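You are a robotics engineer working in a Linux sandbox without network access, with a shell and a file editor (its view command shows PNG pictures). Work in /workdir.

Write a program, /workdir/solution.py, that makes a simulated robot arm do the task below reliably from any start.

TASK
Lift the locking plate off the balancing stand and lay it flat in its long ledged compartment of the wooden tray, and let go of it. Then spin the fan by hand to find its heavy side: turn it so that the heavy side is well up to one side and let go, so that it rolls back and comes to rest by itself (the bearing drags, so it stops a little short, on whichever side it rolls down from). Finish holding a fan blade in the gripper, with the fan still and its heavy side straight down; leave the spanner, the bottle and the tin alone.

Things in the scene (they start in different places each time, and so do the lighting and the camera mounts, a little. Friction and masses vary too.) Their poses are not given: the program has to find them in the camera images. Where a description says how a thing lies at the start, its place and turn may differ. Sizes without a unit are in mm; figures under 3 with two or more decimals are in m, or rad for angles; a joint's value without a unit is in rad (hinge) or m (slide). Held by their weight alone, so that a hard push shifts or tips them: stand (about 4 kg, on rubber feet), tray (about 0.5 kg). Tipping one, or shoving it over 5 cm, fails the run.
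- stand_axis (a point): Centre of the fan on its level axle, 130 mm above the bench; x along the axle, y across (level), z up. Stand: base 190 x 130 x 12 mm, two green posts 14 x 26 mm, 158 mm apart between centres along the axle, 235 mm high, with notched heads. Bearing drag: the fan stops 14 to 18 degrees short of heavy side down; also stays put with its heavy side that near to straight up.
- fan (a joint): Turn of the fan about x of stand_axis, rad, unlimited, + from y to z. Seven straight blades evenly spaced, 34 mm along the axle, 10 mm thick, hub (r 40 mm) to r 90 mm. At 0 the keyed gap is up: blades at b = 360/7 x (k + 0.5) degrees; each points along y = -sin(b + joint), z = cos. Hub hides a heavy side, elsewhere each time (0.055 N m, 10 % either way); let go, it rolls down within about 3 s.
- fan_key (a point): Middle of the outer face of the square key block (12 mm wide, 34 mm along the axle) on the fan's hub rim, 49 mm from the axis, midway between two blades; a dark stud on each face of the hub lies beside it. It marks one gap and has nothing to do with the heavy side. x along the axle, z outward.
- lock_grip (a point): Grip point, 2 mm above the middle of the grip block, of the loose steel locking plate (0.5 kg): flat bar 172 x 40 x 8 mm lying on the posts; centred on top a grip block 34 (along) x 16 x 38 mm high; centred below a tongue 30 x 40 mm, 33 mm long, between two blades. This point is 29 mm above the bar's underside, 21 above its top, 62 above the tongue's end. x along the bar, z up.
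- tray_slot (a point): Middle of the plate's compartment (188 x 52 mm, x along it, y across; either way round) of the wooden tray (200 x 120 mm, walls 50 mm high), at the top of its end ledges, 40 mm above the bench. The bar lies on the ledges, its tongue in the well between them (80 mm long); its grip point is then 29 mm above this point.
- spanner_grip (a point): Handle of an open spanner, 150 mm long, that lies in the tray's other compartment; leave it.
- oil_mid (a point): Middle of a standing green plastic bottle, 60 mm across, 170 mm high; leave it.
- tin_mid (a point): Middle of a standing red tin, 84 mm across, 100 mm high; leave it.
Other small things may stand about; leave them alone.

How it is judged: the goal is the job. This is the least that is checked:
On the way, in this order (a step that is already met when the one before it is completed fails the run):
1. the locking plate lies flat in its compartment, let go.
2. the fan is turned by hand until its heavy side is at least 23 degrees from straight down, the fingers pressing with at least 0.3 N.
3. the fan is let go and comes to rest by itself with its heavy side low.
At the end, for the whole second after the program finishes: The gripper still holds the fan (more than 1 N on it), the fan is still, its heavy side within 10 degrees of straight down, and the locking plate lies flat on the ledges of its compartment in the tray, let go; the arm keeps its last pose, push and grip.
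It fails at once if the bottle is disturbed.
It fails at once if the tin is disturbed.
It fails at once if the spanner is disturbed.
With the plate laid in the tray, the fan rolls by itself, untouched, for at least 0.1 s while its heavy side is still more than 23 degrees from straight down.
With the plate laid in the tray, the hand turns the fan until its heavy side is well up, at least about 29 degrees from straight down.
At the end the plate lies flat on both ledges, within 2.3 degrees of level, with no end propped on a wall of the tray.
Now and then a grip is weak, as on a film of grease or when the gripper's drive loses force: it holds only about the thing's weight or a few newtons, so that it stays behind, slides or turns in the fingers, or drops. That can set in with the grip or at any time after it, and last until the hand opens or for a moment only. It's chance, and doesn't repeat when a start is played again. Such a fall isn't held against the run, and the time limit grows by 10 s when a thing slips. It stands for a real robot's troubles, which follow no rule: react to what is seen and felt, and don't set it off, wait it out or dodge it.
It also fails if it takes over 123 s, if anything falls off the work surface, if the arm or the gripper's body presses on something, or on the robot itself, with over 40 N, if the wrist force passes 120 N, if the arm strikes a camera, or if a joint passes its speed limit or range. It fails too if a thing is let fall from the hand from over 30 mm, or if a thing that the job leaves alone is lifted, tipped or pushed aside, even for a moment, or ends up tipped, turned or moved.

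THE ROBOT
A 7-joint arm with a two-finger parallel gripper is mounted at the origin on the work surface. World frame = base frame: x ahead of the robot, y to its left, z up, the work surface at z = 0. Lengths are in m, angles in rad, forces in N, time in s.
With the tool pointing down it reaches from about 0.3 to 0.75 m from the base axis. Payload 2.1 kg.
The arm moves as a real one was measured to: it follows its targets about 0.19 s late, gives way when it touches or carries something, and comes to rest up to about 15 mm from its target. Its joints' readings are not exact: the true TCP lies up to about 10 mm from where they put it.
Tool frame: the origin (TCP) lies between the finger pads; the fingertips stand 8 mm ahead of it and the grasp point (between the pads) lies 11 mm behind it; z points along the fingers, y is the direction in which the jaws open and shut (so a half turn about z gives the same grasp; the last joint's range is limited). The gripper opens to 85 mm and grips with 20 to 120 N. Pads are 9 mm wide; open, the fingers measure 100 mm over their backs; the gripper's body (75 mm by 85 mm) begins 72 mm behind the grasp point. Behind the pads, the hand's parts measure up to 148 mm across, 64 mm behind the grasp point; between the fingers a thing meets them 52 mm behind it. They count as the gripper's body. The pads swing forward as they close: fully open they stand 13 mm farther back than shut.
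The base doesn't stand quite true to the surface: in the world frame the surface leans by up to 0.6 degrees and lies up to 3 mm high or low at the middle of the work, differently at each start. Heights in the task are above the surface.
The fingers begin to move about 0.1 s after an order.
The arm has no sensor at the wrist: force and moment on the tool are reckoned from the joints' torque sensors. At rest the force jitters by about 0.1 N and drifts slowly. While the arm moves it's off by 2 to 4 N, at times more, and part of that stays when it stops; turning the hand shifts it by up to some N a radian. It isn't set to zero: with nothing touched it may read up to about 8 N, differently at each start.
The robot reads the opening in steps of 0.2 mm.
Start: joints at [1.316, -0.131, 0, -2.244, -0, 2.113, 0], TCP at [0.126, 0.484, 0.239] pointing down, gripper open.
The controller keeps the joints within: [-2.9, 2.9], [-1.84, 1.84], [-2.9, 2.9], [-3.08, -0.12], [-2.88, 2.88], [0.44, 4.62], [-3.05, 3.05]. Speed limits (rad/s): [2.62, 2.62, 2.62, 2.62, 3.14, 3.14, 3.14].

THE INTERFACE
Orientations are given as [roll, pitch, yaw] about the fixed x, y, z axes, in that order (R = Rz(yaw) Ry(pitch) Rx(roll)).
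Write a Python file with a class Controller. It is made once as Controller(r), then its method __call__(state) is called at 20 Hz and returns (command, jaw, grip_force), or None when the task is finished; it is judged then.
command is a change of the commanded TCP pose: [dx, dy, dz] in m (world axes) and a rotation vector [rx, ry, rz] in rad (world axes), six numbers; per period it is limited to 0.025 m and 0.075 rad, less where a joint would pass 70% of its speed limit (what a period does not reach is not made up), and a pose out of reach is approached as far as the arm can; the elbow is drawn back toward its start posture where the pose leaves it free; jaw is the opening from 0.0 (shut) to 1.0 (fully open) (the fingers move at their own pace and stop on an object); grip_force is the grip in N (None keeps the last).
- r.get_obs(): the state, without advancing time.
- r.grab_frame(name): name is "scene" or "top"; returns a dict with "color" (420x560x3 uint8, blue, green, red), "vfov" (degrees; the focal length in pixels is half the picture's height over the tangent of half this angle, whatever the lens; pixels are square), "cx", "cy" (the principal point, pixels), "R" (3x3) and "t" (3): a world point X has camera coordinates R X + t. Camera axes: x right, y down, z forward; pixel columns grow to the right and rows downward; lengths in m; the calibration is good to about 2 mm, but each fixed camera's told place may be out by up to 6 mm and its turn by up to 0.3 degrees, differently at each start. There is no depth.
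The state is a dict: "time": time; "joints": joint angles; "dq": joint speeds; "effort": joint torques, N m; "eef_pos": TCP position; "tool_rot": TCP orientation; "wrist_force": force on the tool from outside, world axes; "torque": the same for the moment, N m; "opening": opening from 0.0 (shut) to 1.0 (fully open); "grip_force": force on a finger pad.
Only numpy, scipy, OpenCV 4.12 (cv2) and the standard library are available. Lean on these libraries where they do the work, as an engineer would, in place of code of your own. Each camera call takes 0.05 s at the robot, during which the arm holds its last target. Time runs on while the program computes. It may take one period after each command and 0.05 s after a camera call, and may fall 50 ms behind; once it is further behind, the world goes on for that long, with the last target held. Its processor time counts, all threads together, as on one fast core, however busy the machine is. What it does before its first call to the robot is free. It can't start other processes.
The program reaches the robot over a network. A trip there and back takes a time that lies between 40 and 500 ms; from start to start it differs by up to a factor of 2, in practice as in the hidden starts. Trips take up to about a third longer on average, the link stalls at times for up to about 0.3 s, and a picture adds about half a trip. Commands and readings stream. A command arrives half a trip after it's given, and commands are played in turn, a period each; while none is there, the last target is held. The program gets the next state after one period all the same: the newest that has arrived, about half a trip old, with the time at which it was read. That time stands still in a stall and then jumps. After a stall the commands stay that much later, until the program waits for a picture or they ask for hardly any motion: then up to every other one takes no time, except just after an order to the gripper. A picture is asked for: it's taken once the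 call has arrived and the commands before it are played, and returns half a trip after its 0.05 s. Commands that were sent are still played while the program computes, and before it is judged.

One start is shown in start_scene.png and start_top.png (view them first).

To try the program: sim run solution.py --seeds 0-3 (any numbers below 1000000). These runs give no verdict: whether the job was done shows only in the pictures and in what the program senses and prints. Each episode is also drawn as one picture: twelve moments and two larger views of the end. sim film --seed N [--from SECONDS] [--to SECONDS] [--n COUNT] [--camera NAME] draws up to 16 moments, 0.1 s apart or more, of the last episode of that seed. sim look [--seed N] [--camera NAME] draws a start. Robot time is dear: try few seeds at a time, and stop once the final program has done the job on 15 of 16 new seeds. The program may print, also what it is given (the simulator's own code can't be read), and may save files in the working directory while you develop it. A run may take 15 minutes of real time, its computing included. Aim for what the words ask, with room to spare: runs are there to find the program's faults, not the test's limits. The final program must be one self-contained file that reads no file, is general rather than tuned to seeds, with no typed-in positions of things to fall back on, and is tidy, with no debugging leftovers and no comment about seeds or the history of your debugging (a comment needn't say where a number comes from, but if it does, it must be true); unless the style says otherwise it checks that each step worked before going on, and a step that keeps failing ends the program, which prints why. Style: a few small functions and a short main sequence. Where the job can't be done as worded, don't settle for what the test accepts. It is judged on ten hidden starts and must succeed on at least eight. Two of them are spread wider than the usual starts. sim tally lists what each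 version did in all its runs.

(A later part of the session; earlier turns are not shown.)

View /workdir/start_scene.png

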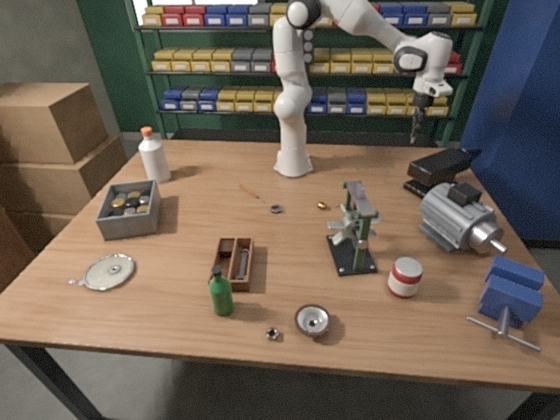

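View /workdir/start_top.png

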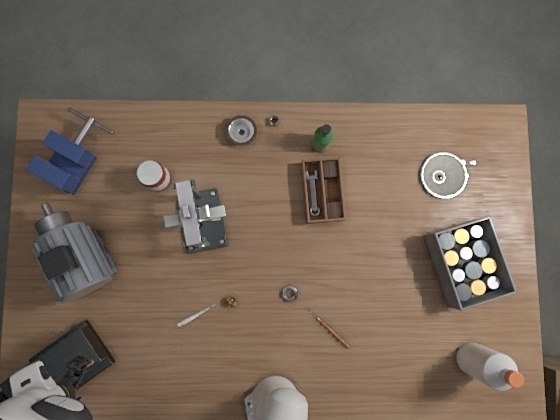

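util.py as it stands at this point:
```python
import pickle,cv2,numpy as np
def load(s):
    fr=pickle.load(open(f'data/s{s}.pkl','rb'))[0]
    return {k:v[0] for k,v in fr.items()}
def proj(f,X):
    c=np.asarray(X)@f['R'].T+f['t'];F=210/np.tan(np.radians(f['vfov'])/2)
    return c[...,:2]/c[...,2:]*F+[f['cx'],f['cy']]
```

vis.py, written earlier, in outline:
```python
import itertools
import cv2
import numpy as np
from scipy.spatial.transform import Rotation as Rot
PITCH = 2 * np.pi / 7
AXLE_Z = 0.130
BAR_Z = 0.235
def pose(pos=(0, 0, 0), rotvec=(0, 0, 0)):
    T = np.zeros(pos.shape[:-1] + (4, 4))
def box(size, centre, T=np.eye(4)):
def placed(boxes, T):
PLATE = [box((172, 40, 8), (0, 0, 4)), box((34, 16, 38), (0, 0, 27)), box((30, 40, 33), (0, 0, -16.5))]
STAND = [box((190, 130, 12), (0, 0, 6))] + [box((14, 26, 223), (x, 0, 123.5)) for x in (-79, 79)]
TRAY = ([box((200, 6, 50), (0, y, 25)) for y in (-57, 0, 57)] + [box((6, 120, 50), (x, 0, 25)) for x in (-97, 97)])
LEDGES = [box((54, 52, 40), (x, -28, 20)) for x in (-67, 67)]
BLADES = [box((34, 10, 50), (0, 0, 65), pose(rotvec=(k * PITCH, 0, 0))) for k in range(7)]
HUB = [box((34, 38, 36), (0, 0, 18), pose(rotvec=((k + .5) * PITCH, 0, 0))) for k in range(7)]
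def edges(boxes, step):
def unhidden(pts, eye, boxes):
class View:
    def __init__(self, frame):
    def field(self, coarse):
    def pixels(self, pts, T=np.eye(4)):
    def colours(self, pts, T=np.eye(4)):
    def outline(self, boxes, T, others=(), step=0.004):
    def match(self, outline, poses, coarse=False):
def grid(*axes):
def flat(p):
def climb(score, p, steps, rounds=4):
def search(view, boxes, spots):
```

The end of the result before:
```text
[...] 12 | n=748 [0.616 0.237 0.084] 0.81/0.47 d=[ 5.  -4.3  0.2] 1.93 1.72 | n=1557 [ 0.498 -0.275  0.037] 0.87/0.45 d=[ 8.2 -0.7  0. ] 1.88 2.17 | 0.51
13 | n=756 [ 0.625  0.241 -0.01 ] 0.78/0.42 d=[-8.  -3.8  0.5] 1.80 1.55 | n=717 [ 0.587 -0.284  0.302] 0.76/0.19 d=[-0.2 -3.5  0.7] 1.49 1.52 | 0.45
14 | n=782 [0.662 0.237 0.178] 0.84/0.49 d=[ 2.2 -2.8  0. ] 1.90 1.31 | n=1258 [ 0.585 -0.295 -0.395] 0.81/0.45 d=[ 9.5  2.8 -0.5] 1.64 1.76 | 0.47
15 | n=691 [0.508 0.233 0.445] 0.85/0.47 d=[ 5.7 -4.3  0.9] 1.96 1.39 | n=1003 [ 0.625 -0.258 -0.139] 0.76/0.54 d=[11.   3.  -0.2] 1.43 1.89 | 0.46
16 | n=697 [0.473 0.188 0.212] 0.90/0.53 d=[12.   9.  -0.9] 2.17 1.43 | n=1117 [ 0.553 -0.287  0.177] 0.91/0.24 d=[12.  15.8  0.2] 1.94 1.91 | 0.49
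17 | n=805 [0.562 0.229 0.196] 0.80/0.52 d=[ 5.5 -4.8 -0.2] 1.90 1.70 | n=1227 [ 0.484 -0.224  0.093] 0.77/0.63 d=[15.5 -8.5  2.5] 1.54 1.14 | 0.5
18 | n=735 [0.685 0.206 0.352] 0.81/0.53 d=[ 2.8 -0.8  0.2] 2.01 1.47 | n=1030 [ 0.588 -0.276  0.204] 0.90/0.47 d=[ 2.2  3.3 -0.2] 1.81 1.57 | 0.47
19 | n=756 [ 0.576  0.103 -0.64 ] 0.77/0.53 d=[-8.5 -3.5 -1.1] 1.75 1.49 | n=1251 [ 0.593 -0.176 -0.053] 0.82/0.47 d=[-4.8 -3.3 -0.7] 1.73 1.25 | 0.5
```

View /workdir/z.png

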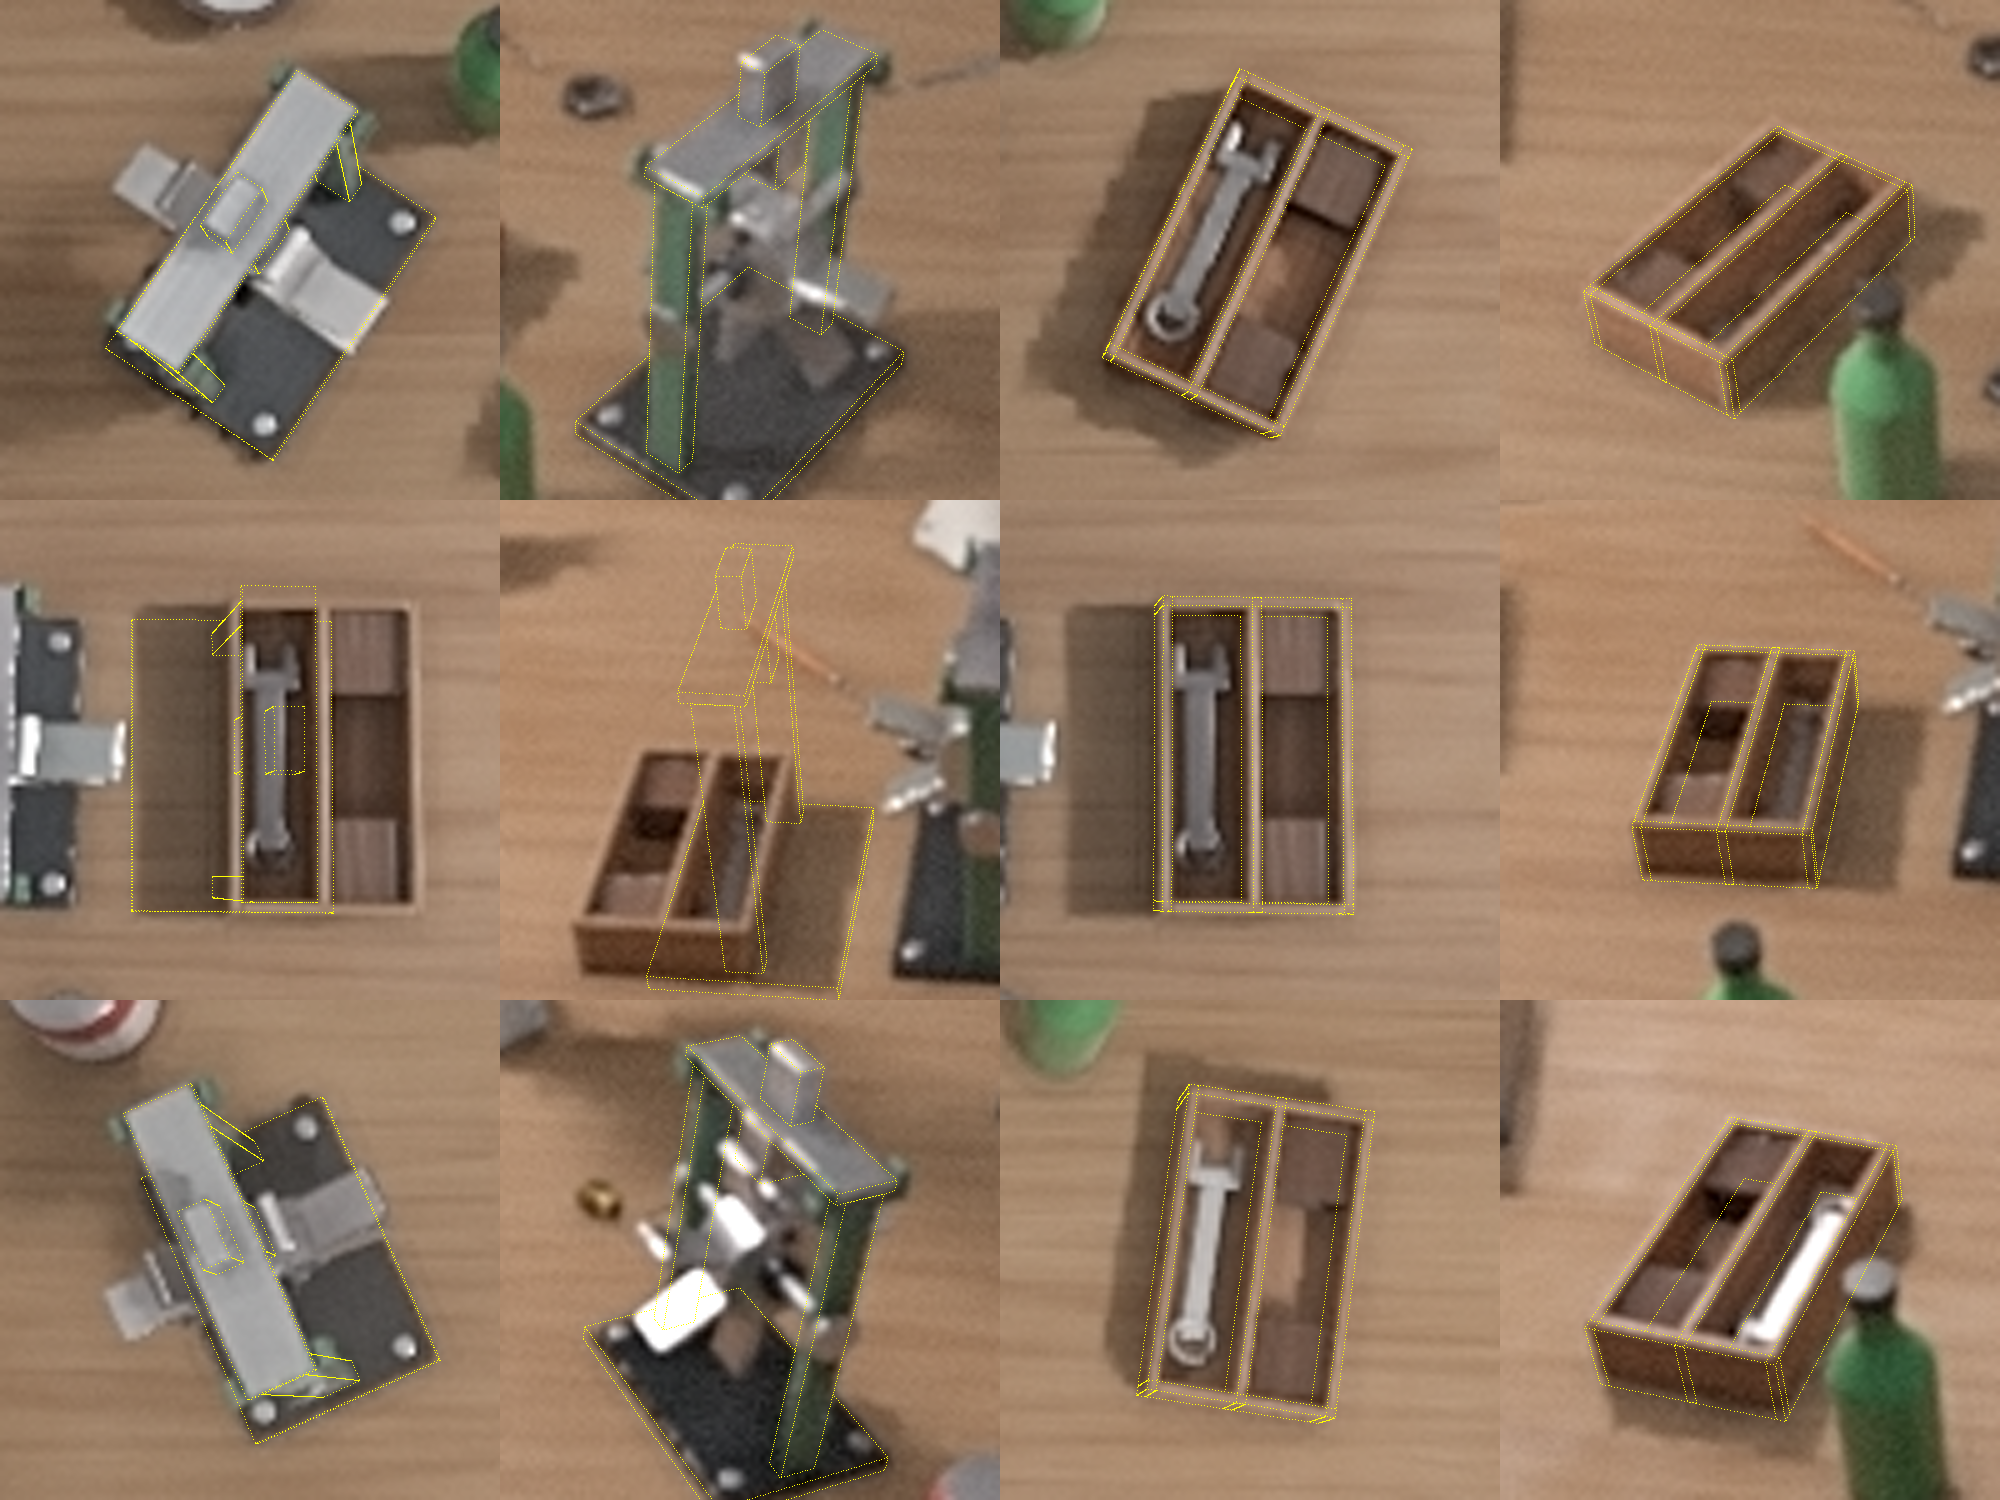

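```bash
cd /workdir; cat > body1.py <<'E'

import pickle,time
LOCKED=STAND+placed(PLATE,pose((0,0,BAR_Z)))
def find_stand(top,sc):
    spots=grid(np.arange(.3,.8,.008),np.arange(-.45,.45,.008))
    bench=np.median(top.colours(np.c_[spots,0*spots[:,0]])[0],0)
    c=top.colours(grid([-.012,0,.012],[-.012,0,.012],[.243]),flat(np.c_[spots,0*spots[:,0]])).mean(1)
    g=np.hypot(c[:,1],c[:,2])<.4*np.hypot(*bench[1:])
    cand=sorted([refine(top,LOCKED,p,True) for p in search(top,LOCKED,spots[g])],key=lambda a:-a[1])
    p,s1=refine(top,LOCKED,cand[0][0],False)
    q,_=refine(sc,LOCKED,p,True);q,s2=refine(sc,LOCKED,q,False)
    print(p,q,s1,s2)
    return p,q
DOWN=pose(rotvec=(np.pi,0,0))
class Controller:
    def __init__(s,r):
        s.r=r; s.g=s.main(); s.log=[]; s.fr=[]; s.jaw=1.; s.cmd=None
    def __call__(s,st):
        s.st=st
        s.T=np.eye(4); s.T[:3,:3]=Rot.from_euler('xyz',st['tool_rot']).as_matrix(); s.T[:3,3]=st['eef_pos']
        if s.cmd is None: s.cmd=s.T.copy()
        s.log.append((st,s.cmd.copy()))
        o=next(s.g,None)
        if o is None: pickle.dump((s.log,s.fr,s.p),open('data/e1_%.3f.pkl'%s.p[0][0],'wb'))
        return o
    def step(s,T):
        d=np.r_[T[:3,3]-s.cmd[:3,3],Rot.from_matrix(T[:3,:3]@s.cmd[:3,:3].T).as_rotvec()]
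        s.cmd=T.copy(); return d,s.jaw,20
    def wait(s,t):
        for _ in range(int(t*20)): yield s.step(s.cmd)
    def move(s,T,t):
        A=s.cmd.copy(); rv=Rot.from_matrix(T[:3,:3]@A[:3,:3].T).as_rotvec(); n=int(t*20)
        for i in range(1,n+1):
            u=(1-np.cos(np.pi*i/n))/2
            B=pose(rotvec=rv*u)@A; B[:3,3]=A[:3,3]+u*(T[:3,3]-A[:3,3]); yield s.step(B)
    def snap(s):
        s.fr.append(({n:s.r.grab_frame(n) for n in('top','scene')},s.st))
    def rep(s,T,n):
        print(n,s.st['time'],((s.T[:3,3]-T[:3,3])*1000).round(1),np.degrees(Rot.from_matrix(s.T[:3,:3]@T[:3,:3].T).as_rotvec()).round(2),s.st['wrist_force'].round(1),s.st['opening'])
    def fix(s,T):
        for k in range(3):
            yield from s.wait(.8); s.rep(T,'fix')
            B=s.cmd.copy(); B[:3,3]+=T[:3,3]-s.T[:3,3]; B[:3,:3]=T[:3,:3]@s.T[:3,:3].T@B[:3,:3]
            yield from s.move(B,.2)
        yield from s.wait(.8); s.rep(T,'fix')
    def main(s):
        s.snap(); f=s.fr[0][0]
        s.p=p,q=find_stand(View(f['top']),View(f['scene'])); S=flat((p+q)/2)
        yield from s.move(pose((0,0,.12))@s.cmd,.8)
        T=S@pose((0,0,.32))@DOWN
        yield from s.move(T,2.2)
        yield from s.fix(T); s.snap()
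        s.jaw=0.; yield from s.wait(1.5); s.snap()
        s.jaw=.45
        T=S@pose((0,0,.13))@pose(rotvec=(.7,0,0))@pose((0,0,.2))@DOWN
        yield from s.move(T,1.5)
        yield from s.fix(T); s.snap()
E
cat vis.py body1.py > e1.py; sim run e1.py --seeds 0,15 --film; ls data pics
```

```text
seed 0: ran (19.48 s, 0.34 s of it while the program computed)
  peaks (forces smoothed over 0.04 s; joint_speed as a share of its limit): {'wrist_N': 1.46, 'joint_speed': 0.34}
  printed:
    [ 0.63425     0.09325    -0.59547378] [ 0.616       0.09125    -0.59234878] 2.2334216 1.3696836
    fix 4.9667 [-1.4 -5.7 -5.8] [-0.94 -0.65  1.18] [ 2.9 -3.3 -5.4] 1.0001053864168619
    fix 6.0583 [-0.6  2.7  2.3] [ 0.52 -0.04 -0.17] [ 3.8 -3.6 -6.1] 1.0001053864168619
    fix 7.0333 [-0.3  4.7 -0.8] [ 1.36  0.36 -0.27] [ 3.8 -3.  -5. ] 1.0001053864168619
    fix 8.0417 [ 0.4  1.4 -1.1] [ 0.25  0.23 -0.02] [ 4.7 -1.  -5.6] 1.0001053864168619
    fix 13.975 [ 3.1 -3.8 -6.9] [-0.84  1.52  0.29] [ 3.9 -2.8 -4.7] 0.4491334894613583
    fix 14.9917 [-0.4  1.8  1.4] [0.31 0.08 0.28] [ 4.7 -3.2 -6. ] 0.4491334894613583
    fix 15.975 [-0.7  0.5 -0.1] [0.09 0.03 0.08] [ 4.7 -2.4 -5. ] 0.4491334894613583
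    fix 16.9417 [-0.4  0.1 -0. ] [ 0.01 -0.02 -0.  ] [ 4.4 -2.2 -5.2] 0.4491334894613583
seed 15: ran (18.45 s, 0.37 s of it while the program computed)
  peaks (forces smoothed over 0.04 s; joint_speed as a share of its limit): {'wrist_N': 1.61, 'joint_speed': 0.23}
  printed:
    [0.50775    0.233      0.44477316] [0.51425    0.2285     0.46352316] 1.9563342 1.4047153
    fix 4.6917 [-3.7 -6.4 -3.6] [-1.17 -0.27 -0.16] [-2.1 -2.3  0.7] 1.0001053864168619
    fix 5.7333 [1.1 0.4 0.1] [ 0.03 -0.34 -0.45] [-1.8 -2.2  0.7] 1.0001053864168619
    fix 6.5667 [ 1.4  0.4 -0.3] [ 0.08 -0.28 -0.04] [-1.6 -2.   0.8] 1.0001053864168619
    fix 7.725 [ 1.4  0.6 -0.3] [ 0.09 -0.28  0.01] [-1.5 -2.   1. ] 1.0001053864168619
    fix 13.3167 [-1.8 -1.  -6. ] [-1.07 -0.54 -0.18] [ 0.4 -3.2  0.6] 0.4491334894613583
    fix 14.3167 [0.2 1.1 1.2] [ 0.91 -0.52  0.25] [-0.7 -2.4 -0.5] 0.4491334894613583
    fix 15.3083 [-0.2  3.6  2.8] [ 1.29  0.07 -0.08] [-0.1 -2.6 -0.1] 0.4491334894613583
    fix 16.3083 [-2.4 -0.2  1.2] [0.12 0.44 0.27] [ 0.4 -1.   0.8] 0.4491334894613583
seed 0 drawn, picture: /workdir/pics/film_22_0.png
seed 15 drawn, picture: /workdir/pics/film_22_15.png
2 run
data:
e1_0.508.pkl
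e1_0.634.pkl
s0.pkl
s1.pkl
s10.pkl
s11.pkl
s12.pkl
s13.pkl
s14.pkl
s15.pkl
s16.pkl
s17.pkl
s18.pkl
s19.pkl
s2.pkl
s3.pkl
s4.pkl
s5.pkl
s6.pkl
s7.pkl
s8.pkl
s9.pkl

pics:
film_22_0.png
film_22_15.png
look_1.png
look_2.png
part_0_0.png
```

```bash
cd /workdir; python3 - <<'E'
from util import *
rows=[]
for n in('0.634','0.508'):
    log,fr,p=pickle.load(open(f'data/e1_{n}.pkl','rb'))
    row=[]
    for cam,i in(('scene',1),('scene',2),('scene',3),('top',1),('top',3)):
        f,st=fr[i];c=proj(f[cam],st['eef_pos']).astype(int)
        im=cv2.resize(f[cam]['color'][c[1]-70:c[1]+70,c[0]-40:c[0]+40],None,fx=5,fy=5,interpolation=cv2.INTER_CUBIC)
        cv2.circle(im,(202,352),2,(0,255,255),-1);row.append(im)
    rows.append(np.hstack(row))
cv2.imwrite('z.png',np.vstack(rows))
log,fr,p=pickle.load(open(f'data/e1_0.634.pkl','rb'))
for st,c in log[45:200:2]: print(round(st['time'],2),(c[:3,3]*1000).round(1),(st['eef_pos']*1000).round(1),st['wrist_force'].round(1),round(st['opening']*85,1))
E
python3 -c "import matplotlib"
```

View /workdir/z.png

View /workdir/pics/film_22_0.png

```text
3.48 [495.2 194.3 330.3] [302.  354.9 344.9] [ 1.4  3.7 -4.1] 85.0
3.58 [525.1 170.7 327.9] [335.1 324.5 342.9] [ 2.4  3.1 -5.5] 85.0
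3.7 [552.1 149.6 325.8] [374.7 286.  339.8] [ 3.4  2.  -5.2] 85.0
3.75 [575.4 131.3 324. ] [389.9 270.7 337.9] [ 3.   2.  -6.3] 85.0
3.9 [594.6 116.2 322.4] [436.1 226.  333.1] [ 3.6  0.3 -4.9] 85.0
3.95 [609.4 104.6 321.3] [451.7 211.6 332. ] [ 2.8  0.4 -4.8] 85.0
4.05 [619.4  96.7 320.5] [482.4 183.6 330. ] [ 3.5  0.9 -5.1] 85.0
4.17 [624.5  92.7 320.1] [517.6 154.1 327.5] [ 4.  -0.2 -5. ] 85.0
4.28 [625.1  92.3 320. ] [545.9 133.2 325. ] [ 4.5 -1.4 -5.3] 85.0
4.38 [625.1  92.3 320. ] [569.8 116.9 322.4] [ 2.8 -2.3 -6. ] 85.0
4.42 [625.1  92.3 320. ] [578.7 111.1 321.2] [ 3.7 -1.6 -5.6] 85.0
4.53 [625.1  92.3 320. ] [596.4  99.1 318.4] [ 4.  -2.8 -3.8] 85.0
4.66 [625.1  92.3 320. ] [612.7  87.9 315.5] [ 3.  -2.8 -4.7] 85.0
4.74 [625.1  92.3 320. ] [618.8  84.4 314.4] [ 3.2 -2.7 -4.6] 85.0
4.88 [625.1  92.3 320. ] [623.1  84.7 313.8] [ 2.8 -3.1 -5. ] 85.0
4.92 [625.1  92.3 320. ] [623.4  85.4 314. ] [ 3.  -3.2 -5. ] 85.0
5.08 [625.3  93.1 320.9] [623.9  88.6 314.9] [ 3.2 -3.7 -5.3] 85.0
5.21 [626.4  97.1 325. ] [624.2  89.4 315.2] [ 2.9 -4.2 -5.2] 85.0
5.25 [626.6  98.  325.8] [624.3  89.4 315.2] [ 2.9 -4.3 -5.2] 85.0
5.34 [626.6  98.  325.8] [624.4  89.7 315.1] [ 2.9 -4.1 -5.3] 85.0
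5.5 [626.6  98.  325.8] [624.5  90.3 314.7] [ 3.  -4.2 -5.1] 85.0
5.6 [626.6  98.  325.8] [624.2  90.9 315.1] [ 3.2 -4.2 -5.5] 85.0
5.67 [626.6  98.  325.8] [623.6  91.6 316.5] [ 3.8 -4.2 -5.9] 85.0
5.78 [626.6  98.  325.8] [623.6  93.2 320.2] [ 3.8 -3.8 -5.9] 85.0
5.89 [626.6  98.  325.8] [624.1  94.3 322.2] [ 3.9 -3.6 -6.1] 85.0
6.01 [626.6  98.  325.8] [624.5  94.8 322.5] [ 3.8 -3.7 -6.2] 85.0
6.09 [626.7  97.6 325.5] [624.6  95.1 322.1] [ 3.8 -3.6 -6.2] 85.0
6.17 [627.1  95.6 323.8] [624.7  95.3 321.7] [ 3.9 -3.5 -5.9] 85.0
6.29 [627.1  95.2 323.5] [624.7  95.7 321.4] [ 4.  -3.7 -5.8] 85.0
6.38 [627.1  95.2 323.5] [624.7  96.  321.2] [ 4.2 -3.6 -5.7] 85.0
6.49 [627.1  95.2 323.5] [624.8  96.5 321.3] [ 4.1 -3.7 -5.4] 85.0
6.57 [627.1  95.2 323.5] [624.9  96.7 321.3] [ 4.  -3.8 -5.5] 85.0
6.64 [627.1  95.2 323.5] [624.8  96.9 321.1] [ 4.  -3.6 -5.2] 85.0
6.81 [627.1  95.2 323.5] [624.8  96.6 319.9] [ 3.8 -3.1 -5.1] 85.0
6.9 [627.1  95.2 323.5] [624.8  96.7 319.4] [ 3.8 -2.9 -4.8] 85.0
6.98 [627.1  95.2 323.5] [624.8  96.8 319.2] [ 3.7 -2.8 -4.8] 85.0
7.11 [627.2  94.5 323.6] [624.7  97.2 319. ] [ 3.7 -2.9 -4.9] 85.0
7.2 [627.4  91.2 324.2] [624.7  97.5 319. ] [ 3.8 -2.8 -4.9] 85.0
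7.29 [627.5  90.5 324.3] [624.7  97.8 318.9] [ 3.9 -2.9 -5.1] 85.0
7.39 [627.5  90.5 324.3] [624.7  97.9 318.9] [ 4.  -3.1 -5. ] 85.0
7.49 [627.5  90.5 324.3] [624.7  98.  318.9] [ 4.  -3.2 -5.1] 85.0
7.6 [627.5  90.5 324.3] [624.9  97.4 318.9] [ 4.3 -2.6 -5.2] 85.0
7.65 [627.5  90.5 324.3] [625.   96.4 318.9] [ 4.4 -2.2 -5.3] 85.0
7.75 [627.5  90.5 324.3] [625.3  94.4 318.9] [ 4.5 -1.3 -5.7] 85.0
7.9 [627.5  90.5 324.3] [625.4  93.8 318.9] [ 4.7 -1.  -5.6] 85.0
8.0 [627.5  90.5 324.3] [625.5  93.7 318.9] [ 4.6 -1.  -5.6] 85.0
9.13 [627.5  90.5 324.3] [625.6  93.4 318.9] [ 4.5 -1.1 -5.4] 85.0
9.24 [627.5  90.5 324.3] [625.6  93.4 318.9] [ 4.5 -1.1 -5.4] 85.0
9.32 [627.5  90.5 324.3] [625.6  93.4 318.9] [ 4.6 -1.1 -5.4] 85.0
9.41 [627.5  90.5 324.3] [625.7  93.4 318.9] [ 4.5 -1.1 -5.4] 85.0
9.55 [627.5  90.5 324.3] [625.7  93.4 318.9] [ 4.6 -1.2 -5.6] 79.0
9.68 [627.5  90.5 324.3] [625.7  93.4 318.9] [ 4.5 -1.3 -5.5] 60.4
9.76 [627.5  90.5 324.3] [625.7  93.4 318.9] [ 4.5 -1.3 -5.5] 47.9
9.87 [627.5  90.5 324.3] [625.7  93.4 318.8] [ 4.5 -1.4 -5.4] 31.7
9.97 [627.5  90.5 324.3] [625.7  93.4 318.8] [ 4.5 -1.4 -5.3] 16.9
10.06 [627.5  90.5 324.3] [625.7  93.4 318.8] [ 4.6 -1.3 -5.3] 3.3
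10.17 [627.5  90.5 324.3] [625.7  93.4 318.8] [ 4.5 -1.4 -5.2] 0.0
10.27 [627.5  90.5 324.3] [625.7  93.4 318.8] [ 4.5 -1.4 -5.3] 0.0
10.37 [627.5  90.5 324.3] [625.7  93.4 318.8] [ 4.5 -1.4 -5.2] 0.0
10.47 [627.5  90.5 324.3] [625.7  93.4 318.8] [ 4.6 -1.4 -5.2] 0.0
10.55 [627.5  90.5 324.3] [625.7  93.4 318.8] [ 4.5 -1.4 -5.3] 0.0
11.73 [627.3  90.2 324.2] [625.8  93.4 318.7] [ 4.5 -1.4 -5.3] 0.0
11.85 [625.7  87.9 323.3] [625.8  93.4 318.8] [ 4.4 -1.4 -5.3] 0.0
11.95 [622.5  83.5 321.6] [625.8  93.4 318.8] [ 4.5 -1.4 -5.3] 0.0
12.05 [617.9  77.  319. ] [625.8  93.4 318.8] [ 4.4 -1.4 -5.3] 0.0
12.12 [612.1  68.9 315.8] [625.8  93.4 318.8] [ 4.5 -1.4 -5.3] 0.0
12.23 [605.4  59.4 312.1] [625.9  93.  318.8] [ 4.4 -1.  -5.2] 13.3
12.33 [598.   48.9 308. ] [626.2  90.8 318.7] [ 4.  -0.1 -4.8] 28.2
12.45 [590.2  38.  303.7] [629.1  84.2 317.7] [ 4.2 -0.1 -4.7] 38.2
12.54 [582.5  27.1 299.4] [630.3  78.3 315.2] [ 5.4 -0.3 -4.2] 38.2
12.64 [575.1  16.6 295.2] [629.   70.7 311.7] [ 5.5 -0.1 -4.3] 38.2
12.75 [568.4   7.1 291.5] [624.7  60.2 307.8] [ 5.5 -0.2 -3.8] 38.2
12.83 [562.6  -1.  288.3] [619.4  50.7 305. ] [ 6.5 -1.1 -4. ] 38.2
12.93 [558.   -7.5 285.7] [611.9  39.5 301.6] [ 5.9 -2.3 -4.1] 38.2
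13.04 [554.8 -12.  284. ] [600.7  25.4 296.6] [ 6.  -2.5 -4.1] 38.2
13.14 [553.2 -14.2 283.1] [590.5  13.7 291.9] [ 5.3 -2.7 -4.2] 38.2
13.24 [553.  -14.5 283. ] [581.3   4.7 287.7] [ 4.7 -2.8 -4.6] 38.2
13.33 [553.  -14.5 283. ] [573.6  -2.5 284.1] [ 3.3 -3.  -4.3] 38.2
Traceback (most recent call last):
  File "<string>", line 1, in <module>
    import matplotlib
ModuleNotFoundError: No module named 'matplotlib'
```

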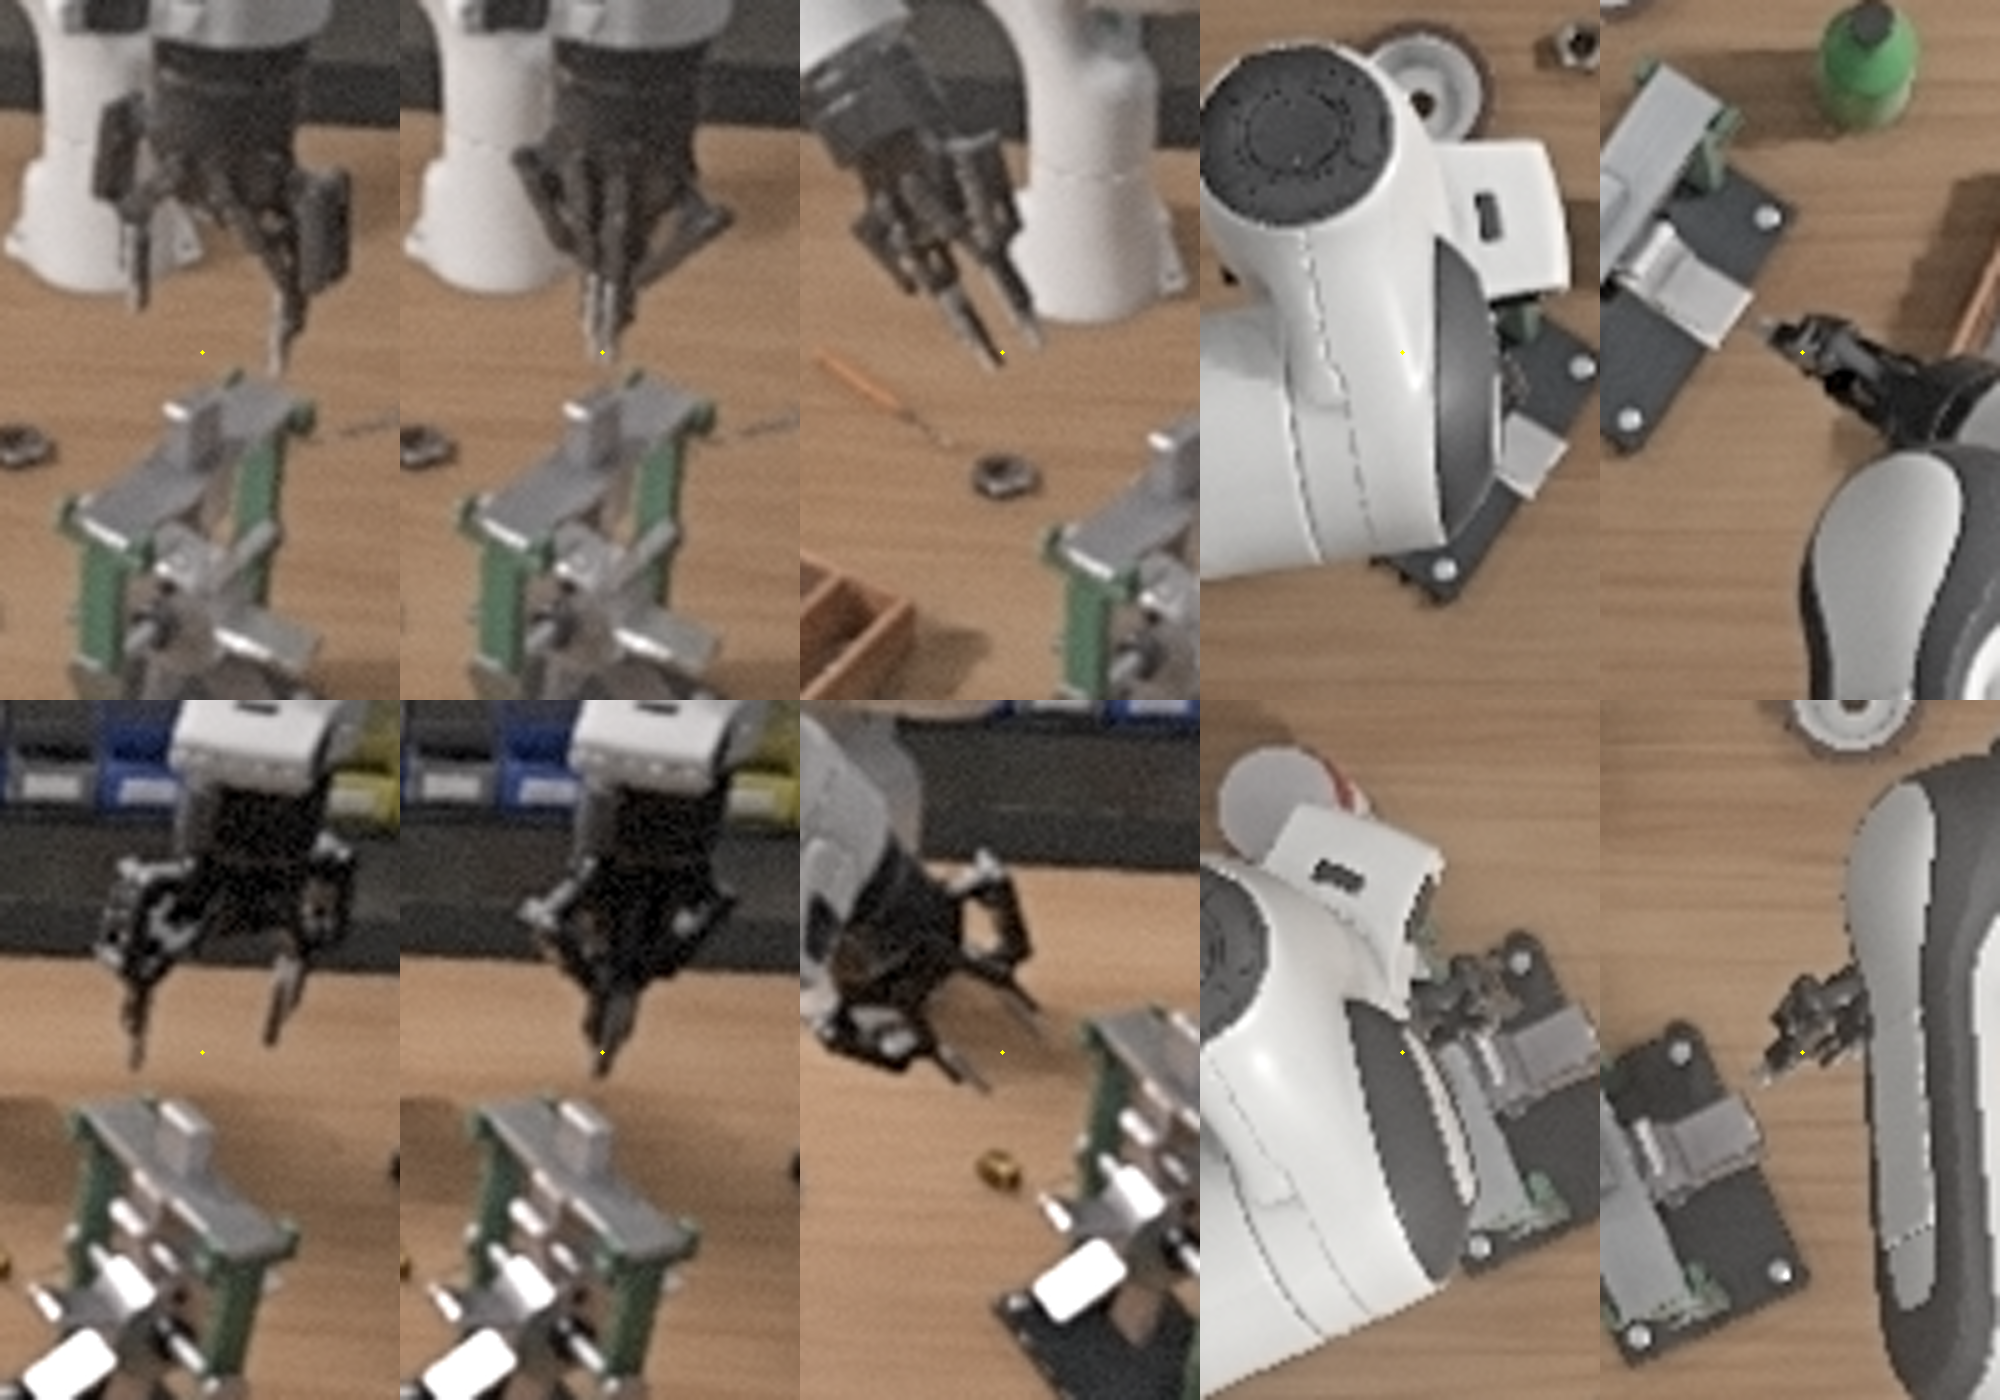

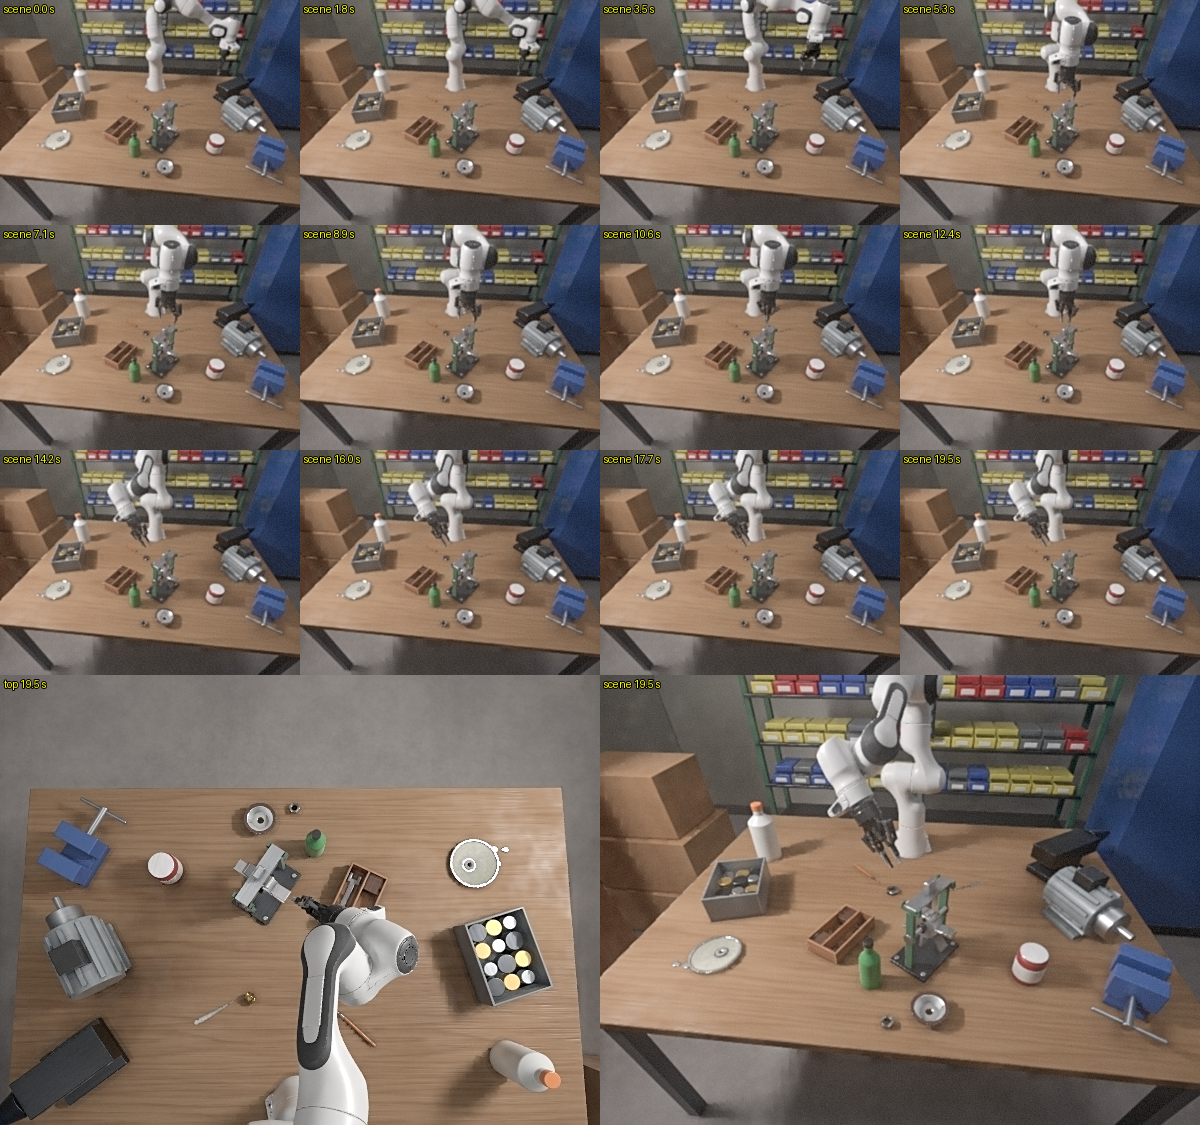

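```bash
cd /workdir; cat > kin.py <<'E'
from vis import *
import pickle
DH=[(0,.333,0),(0,0,-np.pi/2),(0,.316,np.pi/2),(.0825,0,np.pi/2),(-.0825,.384,-np.pi/2),(0,0,np.pi/2),(.088,0,np.pi/2)]
def fk(q):
    T=np.eye(4);Ts=[]
    for (a,d,al),t in zip(DH,q):
        ca,sa,c,s=np.cos(al),np.sin(al),np.cos(t),np.sin(t)
        T=T@np.array([[c,-s,0,a],[s*ca,c*ca,-sa,-sa*d],[s*sa,c*sa,ca,ca*d],[0,0,0,1]]);Ts.append(T)
    return Ts
log,fr,p=pickle.load(open('data/e1_0.634.pkl','rb'))
for st,c in log[::80]:
    T=fk(st['joints'])[-1];print(T[:3,:3].T@(st['eef_pos']-T[:3,3]),st['joints'].round(2))
L=(T[:3,:3].T@(st['eef_pos']-T[:3,3]))[2]
DOWN=pose(rotvec=(np.pi,0,0))
def dist(T):
    c=T[:3,3]-L*T[:3,2]-[0,0,.333];ax=c@T[:3,2];return np.hypot(ax,np.sqrt(c@c-ax*ax)-.088)
rng=np.random.default_rng(0)
def hand(S,a,lean,r=.074): return S@pose((0,0,.13),(a,0,0))@pose((0,0,r),(0,-lean,0))@DOWN
for name,(xr,yr,wr) in dict(usual=((.46,.70),(0,.25),(-.7,.5)),wide=((.42,.73),(-.03,.28),(-.85,.65))).items():
  for lean in (0,.26,.35,.44):
    for Tn,lim in((50,52),(70,54)):
      out=[]
      for i in range(250):
        S=flat([rng.uniform(*xr),rng.uniform(*yr),rng.uniform(*wr)]);ph=rng.uniform(0,51.4)
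        best=9
        for s in ph+51.43*np.arange(-2,2):
          for d in(-1,1):
            e=s+d*Tn
            if max(abs(s),abs(e))<=lim: best=min(best,max(dist(hand(S,np.radians(a),lean,.11)) for a in(s,e)))
        out.append(best)
      out=np.array(out);print(name,lean,Tn,(out>.70).mean(),(out>.72).mean(),out.max().round(3))
E
python3 kin.py
```

```text
[ 3.77474539e-17 -6.92716182e-16  2.90426000e-01] [ 1.32 -0.13 -0.   -2.24 -0.    2.11  0.  ]
[-3.20448086e-16 -2.95631344e-16  2.90426000e-01] [ 0.45  0.22 -0.34 -1.62  0.07  1.84  0.68]
[-2.62535793e-16 -3.03690244e-16  2.90426000e-01] [ 0.22  0.23 -0.09 -1.58  0.02  1.81  0.73]
[-4.52315047e-16 -4.68507401e-16  2.90426000e-01] [-0.06 -0.16 -0.21 -2.31  0.83  2.21 -0.17]
usual 0 50 0.156 0.108 0.832
usual 0 70 0.208 0.16 0.945
usual 0.26 50 0.068 0.028 0.8
usual 0.26 70 0.096 0.076 0.833
usual 0.35 50 0.04 0.032 0.784
usual 0.35 70 0.048 0.028 0.761
usual 0.44 50 0.02 0.012 0.776
usual 0.44 70 0.044 0.032 0.772
wide 0 50 0.224 0.164 0.916
wide 0 70 0.292 0.224 0.929
wide 0.26 50 0.116 0.096 0.876
wide 0.26 70 0.136 0.104 0.878
wide 0.35 50 0.064 0.052 0.819
wide 0.35 70 0.08 0.056 0.83
wide 0.44 50 0.044 0.032 0.843
wide 0.44 70 0.08 0.064 0.832
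```

```bash
cd /workdir; python3 - <<'E'
t=open('body1.py').read()
t=t[:t.index('    def main(s):')].replace('e1_','e2_').replace('range(3)','range(1)')+'''    def pinch(s,w0,w1):
        f0=s.st['wrist_force']@s.T[:3,1];w=w0;t0=s.st['time']
        while w>w1:
            w-=1.0; s.jaw=max(w,w1+1)/85; yield s.step(s.cmd)
            if abs(s.st['wrist_force']@s.T[:3,1]-f0)>1.5: break
        s.jaw=w0/85; yield from s.wait(.8)
        for st,c in s.log:
            if st['time']>=t0: print('%.2f w%.1f g%.2f'%(st['time'],st['opening']*85,st['grip_force']),((st['wrist_force']@s.T[:3,1])-f0).round(2),((st['eef_pos']-s.T[:3,3])@s.T[:3,1]*1000).round(1))
    def main(s):
        s.snap(); f=s.fr[0][0]
        s.p=p,q=find_stand(View(f['top']),View(f['scene'])); S=flat((p+q)/2)
        yield from s.move(pose((0,0,.10))@s.cmd,.6)
        H=lambda z,y,x=0:S@pose((x,0,z),(0,0,y))@DOWN
        s.jaw=70/85
        yield from s.move(H(.31,np.pi/2),2.4)
        yield from s.wait(.6); s.rep(H(.31,np.pi/2),'hover')
        t0=s.st['time']
        yield from s.move(H(.228,np.pi/2),1.5)
        yield from s.wait(1.)
        for st,c in s.log[::2]:
            if st['time']>=t0: print('%.2f'%st['time'],(c[2,3]*1000).round(1),(st['eef_pos']*1000).round(1),st['wrist_force'].round(1))
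        z=s.T[2,3]
        yield from s.move(H(z+.016,np.pi/2),.4); yield from s.wait(1.); s.rep(H(z+.016,np.pi/2),'up')
        yield from s.pinch(70,34)
        yield from s.move(H(z+.016,0),1.8); yield from s.wait(1.); s.rep(H(z+.016,0),'turned')
        s.jaw=52/85; yield from s.wait(.7)
        yield from s.pinch(52,16)
'''
open('e2.py','w').write(open('vis.py').read()+t)
E
sim run e2.py --seeds 16 > log.txt; cat log.txt
```

```text
seed 16: ran (18.96 s, 0.38 s of it while the program computed)
  peaks (forces smoothed over 0.04 s; joint_speed as a share of its limit): {'wrist_N': 13.77, 'joint_speed': 0.42}
  printed:
    [0.4725     0.188      0.21179939] [0.4845     0.197      0.19617439] 2.1639352 1.4290967
    hover 4.7333 [-5.7 -6.4 -3.2] [-0.89  0.07 -0.64] [ 1.  -1.1  1.7] 0.8225409836065574
    4.73 310.0 [472.8 186.1 306.8] [ 1.  -1.1  1.7]
    4.83 309.1 [472.8 186.8 307. ] [ 1.2 -1.4  1.6]
    4.93 306.5 [472.6 187.3 307.1] [ 1.2 -1.6  1.4]
    5.02 302.2 [472.6 187.2 307.1] [ 1.2 -1.8  1.4]
    5.12 296.4 [472.6 187.1 307.2] [ 1.3 -1.6  1.4]
    5.22 289.5 [472.7 186.9 307.1] [ 1.3 -1.5  1.6]
    5.33 281.7 [472.9 186.9 306.5] [ 1.4 -1.5  2.1]
    5.43 273.3 [473.9 187.2 305. ] [ 1.8 -1.7  3.1]
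    5.53 264.7 [475.4 187.7 302.1] [ 1.9 -1.6  3.5]
    5.62 256.3 [476.7 188.2 298.1] [ 2.1 -1.4  3.4]
    5.69 248.5 [477.5 188.5 293.1] [ 2.7 -0.9  3.5]
    5.82 241.6 [478.2 188.7 282.9] [ 2.5 -1.2  3.2]
    5.94 235.8 [478.3 188.8 271.7] [ 2.9 -0.   3. ]
    6.03 231.5 [478.4 188.7 263.7] [3.4 0.5 2.7]
    6.09 228.9 [478.4 188.7 258.7] [3.3 0.3 2.8]
    6.18 228.0 [478.3 188.7 251.4] [2.4 0.1 2.7]
    6.31 228.0 [480.4 189.4 250.4] [-0.9 -1.4 10.4]
    6.37 228.0 [480.8 189.6 250.3] [-1.8 -1.8 13.2]
    6.52 228.0 [482.2 190.  250. ] [-2.1 -1.9 14.8]
    6.63 228.0 [482.9 190.2 250. ] [-2.4 -1.8 14.9]
    6.73 228.0 [482.9 190.2 250. ] [-2.2 -1.8 14.9]
    6.83 228.0 [482.9 190.2 250. ] [-2.2 -1.8 14.9]
    6.92 228.0 [482.9 190.2 250. ] [-2.1 -1.7 14.8]
    7.03 228.0 [482.9 190.2 250. ] [-2.  -1.7 14.8]
    7.12 228.0 [482.8 190.1 249.9] [-1.9 -1.7 14.7]
    7.22 228.0 [482.8 190.2 250. ] [-1.9 -1.7 14.7]
    up 8.625 [ 4.4 -2.2 -7.7] [-0.91 -0.84 -0.59] [2.1 0.3 0.1] 0.8225409836065574
    8.62 w69.9 g0.00 0.0 -0.1
    8.68 w69.9 g0.00 -0.02 -0.1
    8.72 w69.9 g0.00 -0.02 -0.1
    8.76 w69.9 g0.00 -0.01 -0.1
    8.81 w69.9 g0.00 -0.01 -0.1
    8.82 w69.9 g0.00 0.02 -0.1
    8.82 w69.9 g0.00 0.02 -0.1
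    8.82 w69.9 g0.00 0.02 -0.1
    9.03 w69.9 g0.00 0.03 -0.1
    9.03 w69.9 g0.00 0.02 -0.1
    9.08 w69.3 g0.00 0.09 -0.2
    9.18 w67.9 g0.00 0.02 -0.1
    9.23 w67.3 g0.00 -0.0 -0.1
    9.28 w66.1 g0.00 0.09 -0.2
    9.32 w65.3 g0.00 0.1 -0.2
    9.38 w64.4 g0.00 0.11 -0.2
    9.41 w63.9 g0.00 0.11 -0.2
    9.46 w63.0 g0.00 0.05 -0.2
    9.48 w62.1 g0.00 0.07 -0.2
    9.53 w61.3 g0.00 0.02 -0.2
    9.62 w59.3 g0.00 0.05 -0.2
    9.68 w58.2 g0.00 -0.02 -0.2
    9.73 w57.3 g0.00 -0.04 -0.2
    9.76 w57.0 g0.00 0.02 -0.1
    9.79 w56.2 g0.00 0.01 -0.2
    9.84 w55.0 g0.00 0.02 -0.1
    9.89 w54.2 g0.00 -0.05 -0.2
    9.98 w52.2 g0.00 0.02 -0.1
    10.03 w51.3 g0.00 0.07 -0.1
    10.07 w50.4 g0.00 0.02 -0.2
    10.12 w49.3 g0.00 0.07 -0.2
    10.12 w49.3 g0.00 0.07 -0.2
    10.18 w48.4 g0.00 0.05 -0.2
    10.28 w46.2 g0.00 0.07 -0.2
    10.31 w45.9 g0.00 0.02 -0.2
    10.35 w45.1 g0.00 0.1 -0.2
    10.40 w43.9 g0.00 0.11 -0.2
    10.48 w42.2 g0.00 0.08 -0.2
    10.53 w41.3 g0.00 0.05 -0.2
    10.58 w40.2 g0.42 0.72 -0.2
    10.63 w39.3 g0.41 0.25 -0.0
    10.68 w38.4 g0.41 2.22 0.0
    10.72 w37.3 g0.38 2.24 0.1
    10.78 w36.2 g0.48 0.43 0.2
    10.83 w35.3 g0.50 0.34 0.3
    10.88 w35.1 g0.35 0.61 0.3
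    10.93 w37.5 g0.00 -0.14 0.3
    10.96 w40.8 g0.00 -0.1 0.2
    11.00 w47.1 g0.00 -0.13 0.1
    11.05 w54.6 g0.00 -0.14 0.1
    11.10 w62.1 g0.00 -0.02 0.0
    11.18 w69.9 g0.00 0.11 -0.0
    11.23 w69.9 g0.00 0.13 0.0
    turned 13.9667 [ 5.  -3.5 -6.8] [-0.82 -0.8   1.2 ] [1.6 0.6 2.8] 0.8225409836065574
    14.72 w51.9 g0.00 -0.02 1.1
    14.77 w51.9 g0.00 0.02 1.1
    14.82 w51.9 g0.00 0.0 1.1
    14.86 w51.9 g0.00 -0.0 1.1
    14.91 w51.9 g0.00 0.01 1.1
    14.97 w51.9 g0.00 0.03 1.1
    15.02 w51.9 g0.00 -0.03 1.1
    15.07 w51.9 g0.00 0.04 1.1
    15.11 w51.9 g0.00 -0.0 1.1
    15.16 w51.9 g0.00 0.02 1.1
    15.22 w51.3 g0.00 -0.02 1.1
    15.28 w50.4 g0.00 0.03 1.1
    15.33 w49.3 g0.00 0.03 1.1
    15.38 w48.4 g0.00 0.01 1.1
    15.43 w47.3 g0.00 0.0 1.1
    15.48 w46.2 g0.00 0.02 1.1
    15.53 w45.3 g0.00 0.05 1.1
    15.56 w45.1 g0.00 0.04 1.1
    15.57 w44.6 g0.00 0.05 1.1
    15.62 w43.5 g0.00 0.05 1.1
    15.72 w41.5 g0.00 0.03 1.1
    15.77 w40.6 g0.00 0.05 1.1
    15.82 w39.5 g0.00 -0.01 1.1
    15.87 w38.6 g0.00 -0.01 1.1
    15.92 w37.5 g0.00 0.0 1.1
    15.93 w37.3 g0.00 -0.03 1.1
    15.98 w36.2 g0.00 0.05 1.1
    16.07 w34.4 g0.00 0.03 1.1
    16.11 w34.0 g0.00 0.05 1.1
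    16.15 w33.1 g0.00 -0.01 1.1
    16.20 w32.0 g0.00 -0.01 1.1
    16.23 w31.1 g0.00 0.02 1.1
    16.28 w30.2 g0.00 0.01 1.1
    16.36 w29.1 g0.00 0.05 1.1
    16.42 w27.5 g0.00 -0.01 1.1
    16.47 w26.6 g0.10 -0.06 1.1
    16.54 w25.1 g0.03 -0.2 0.9
    16.58 w24.2 g0.07 0.12 0.8
    16.63 w23.1 g0.07 0.14 0.7
    16.68 w22.2 g0.09 0.15 0.6
    16.73 w21.1 g0.24 -0.04 0.5
    16.78 w20.2 g0.24 -0.07 0.3
    16.83 w19.1 g0.83 -0.87 0.1
    16.88 w18.4 g1.28 -1.64 -0.1
    16.93 w17.3 g1.29 -1.65 -0.7
    16.97 w17.1 g0.63 -0.18 -1.0
    17.02 w17.5 g0.00 0.92 -1.1
    17.08 w26.6 g0.00 0.87 -0.8
    17.12 w32.8 g0.00 0.77 -0.6
    17.18 w40.4 g0.00 0.65 -0.3
    17.23 w49.1 g0.00 0.66 -0.1
    17.28 w51.9 g0.00 0.48 -0.0
    17.32 w51.9 g0.00 0.48 0.0
seed 16 drawn, picture: /workdir/pics/film_23_16.png
1 run
```

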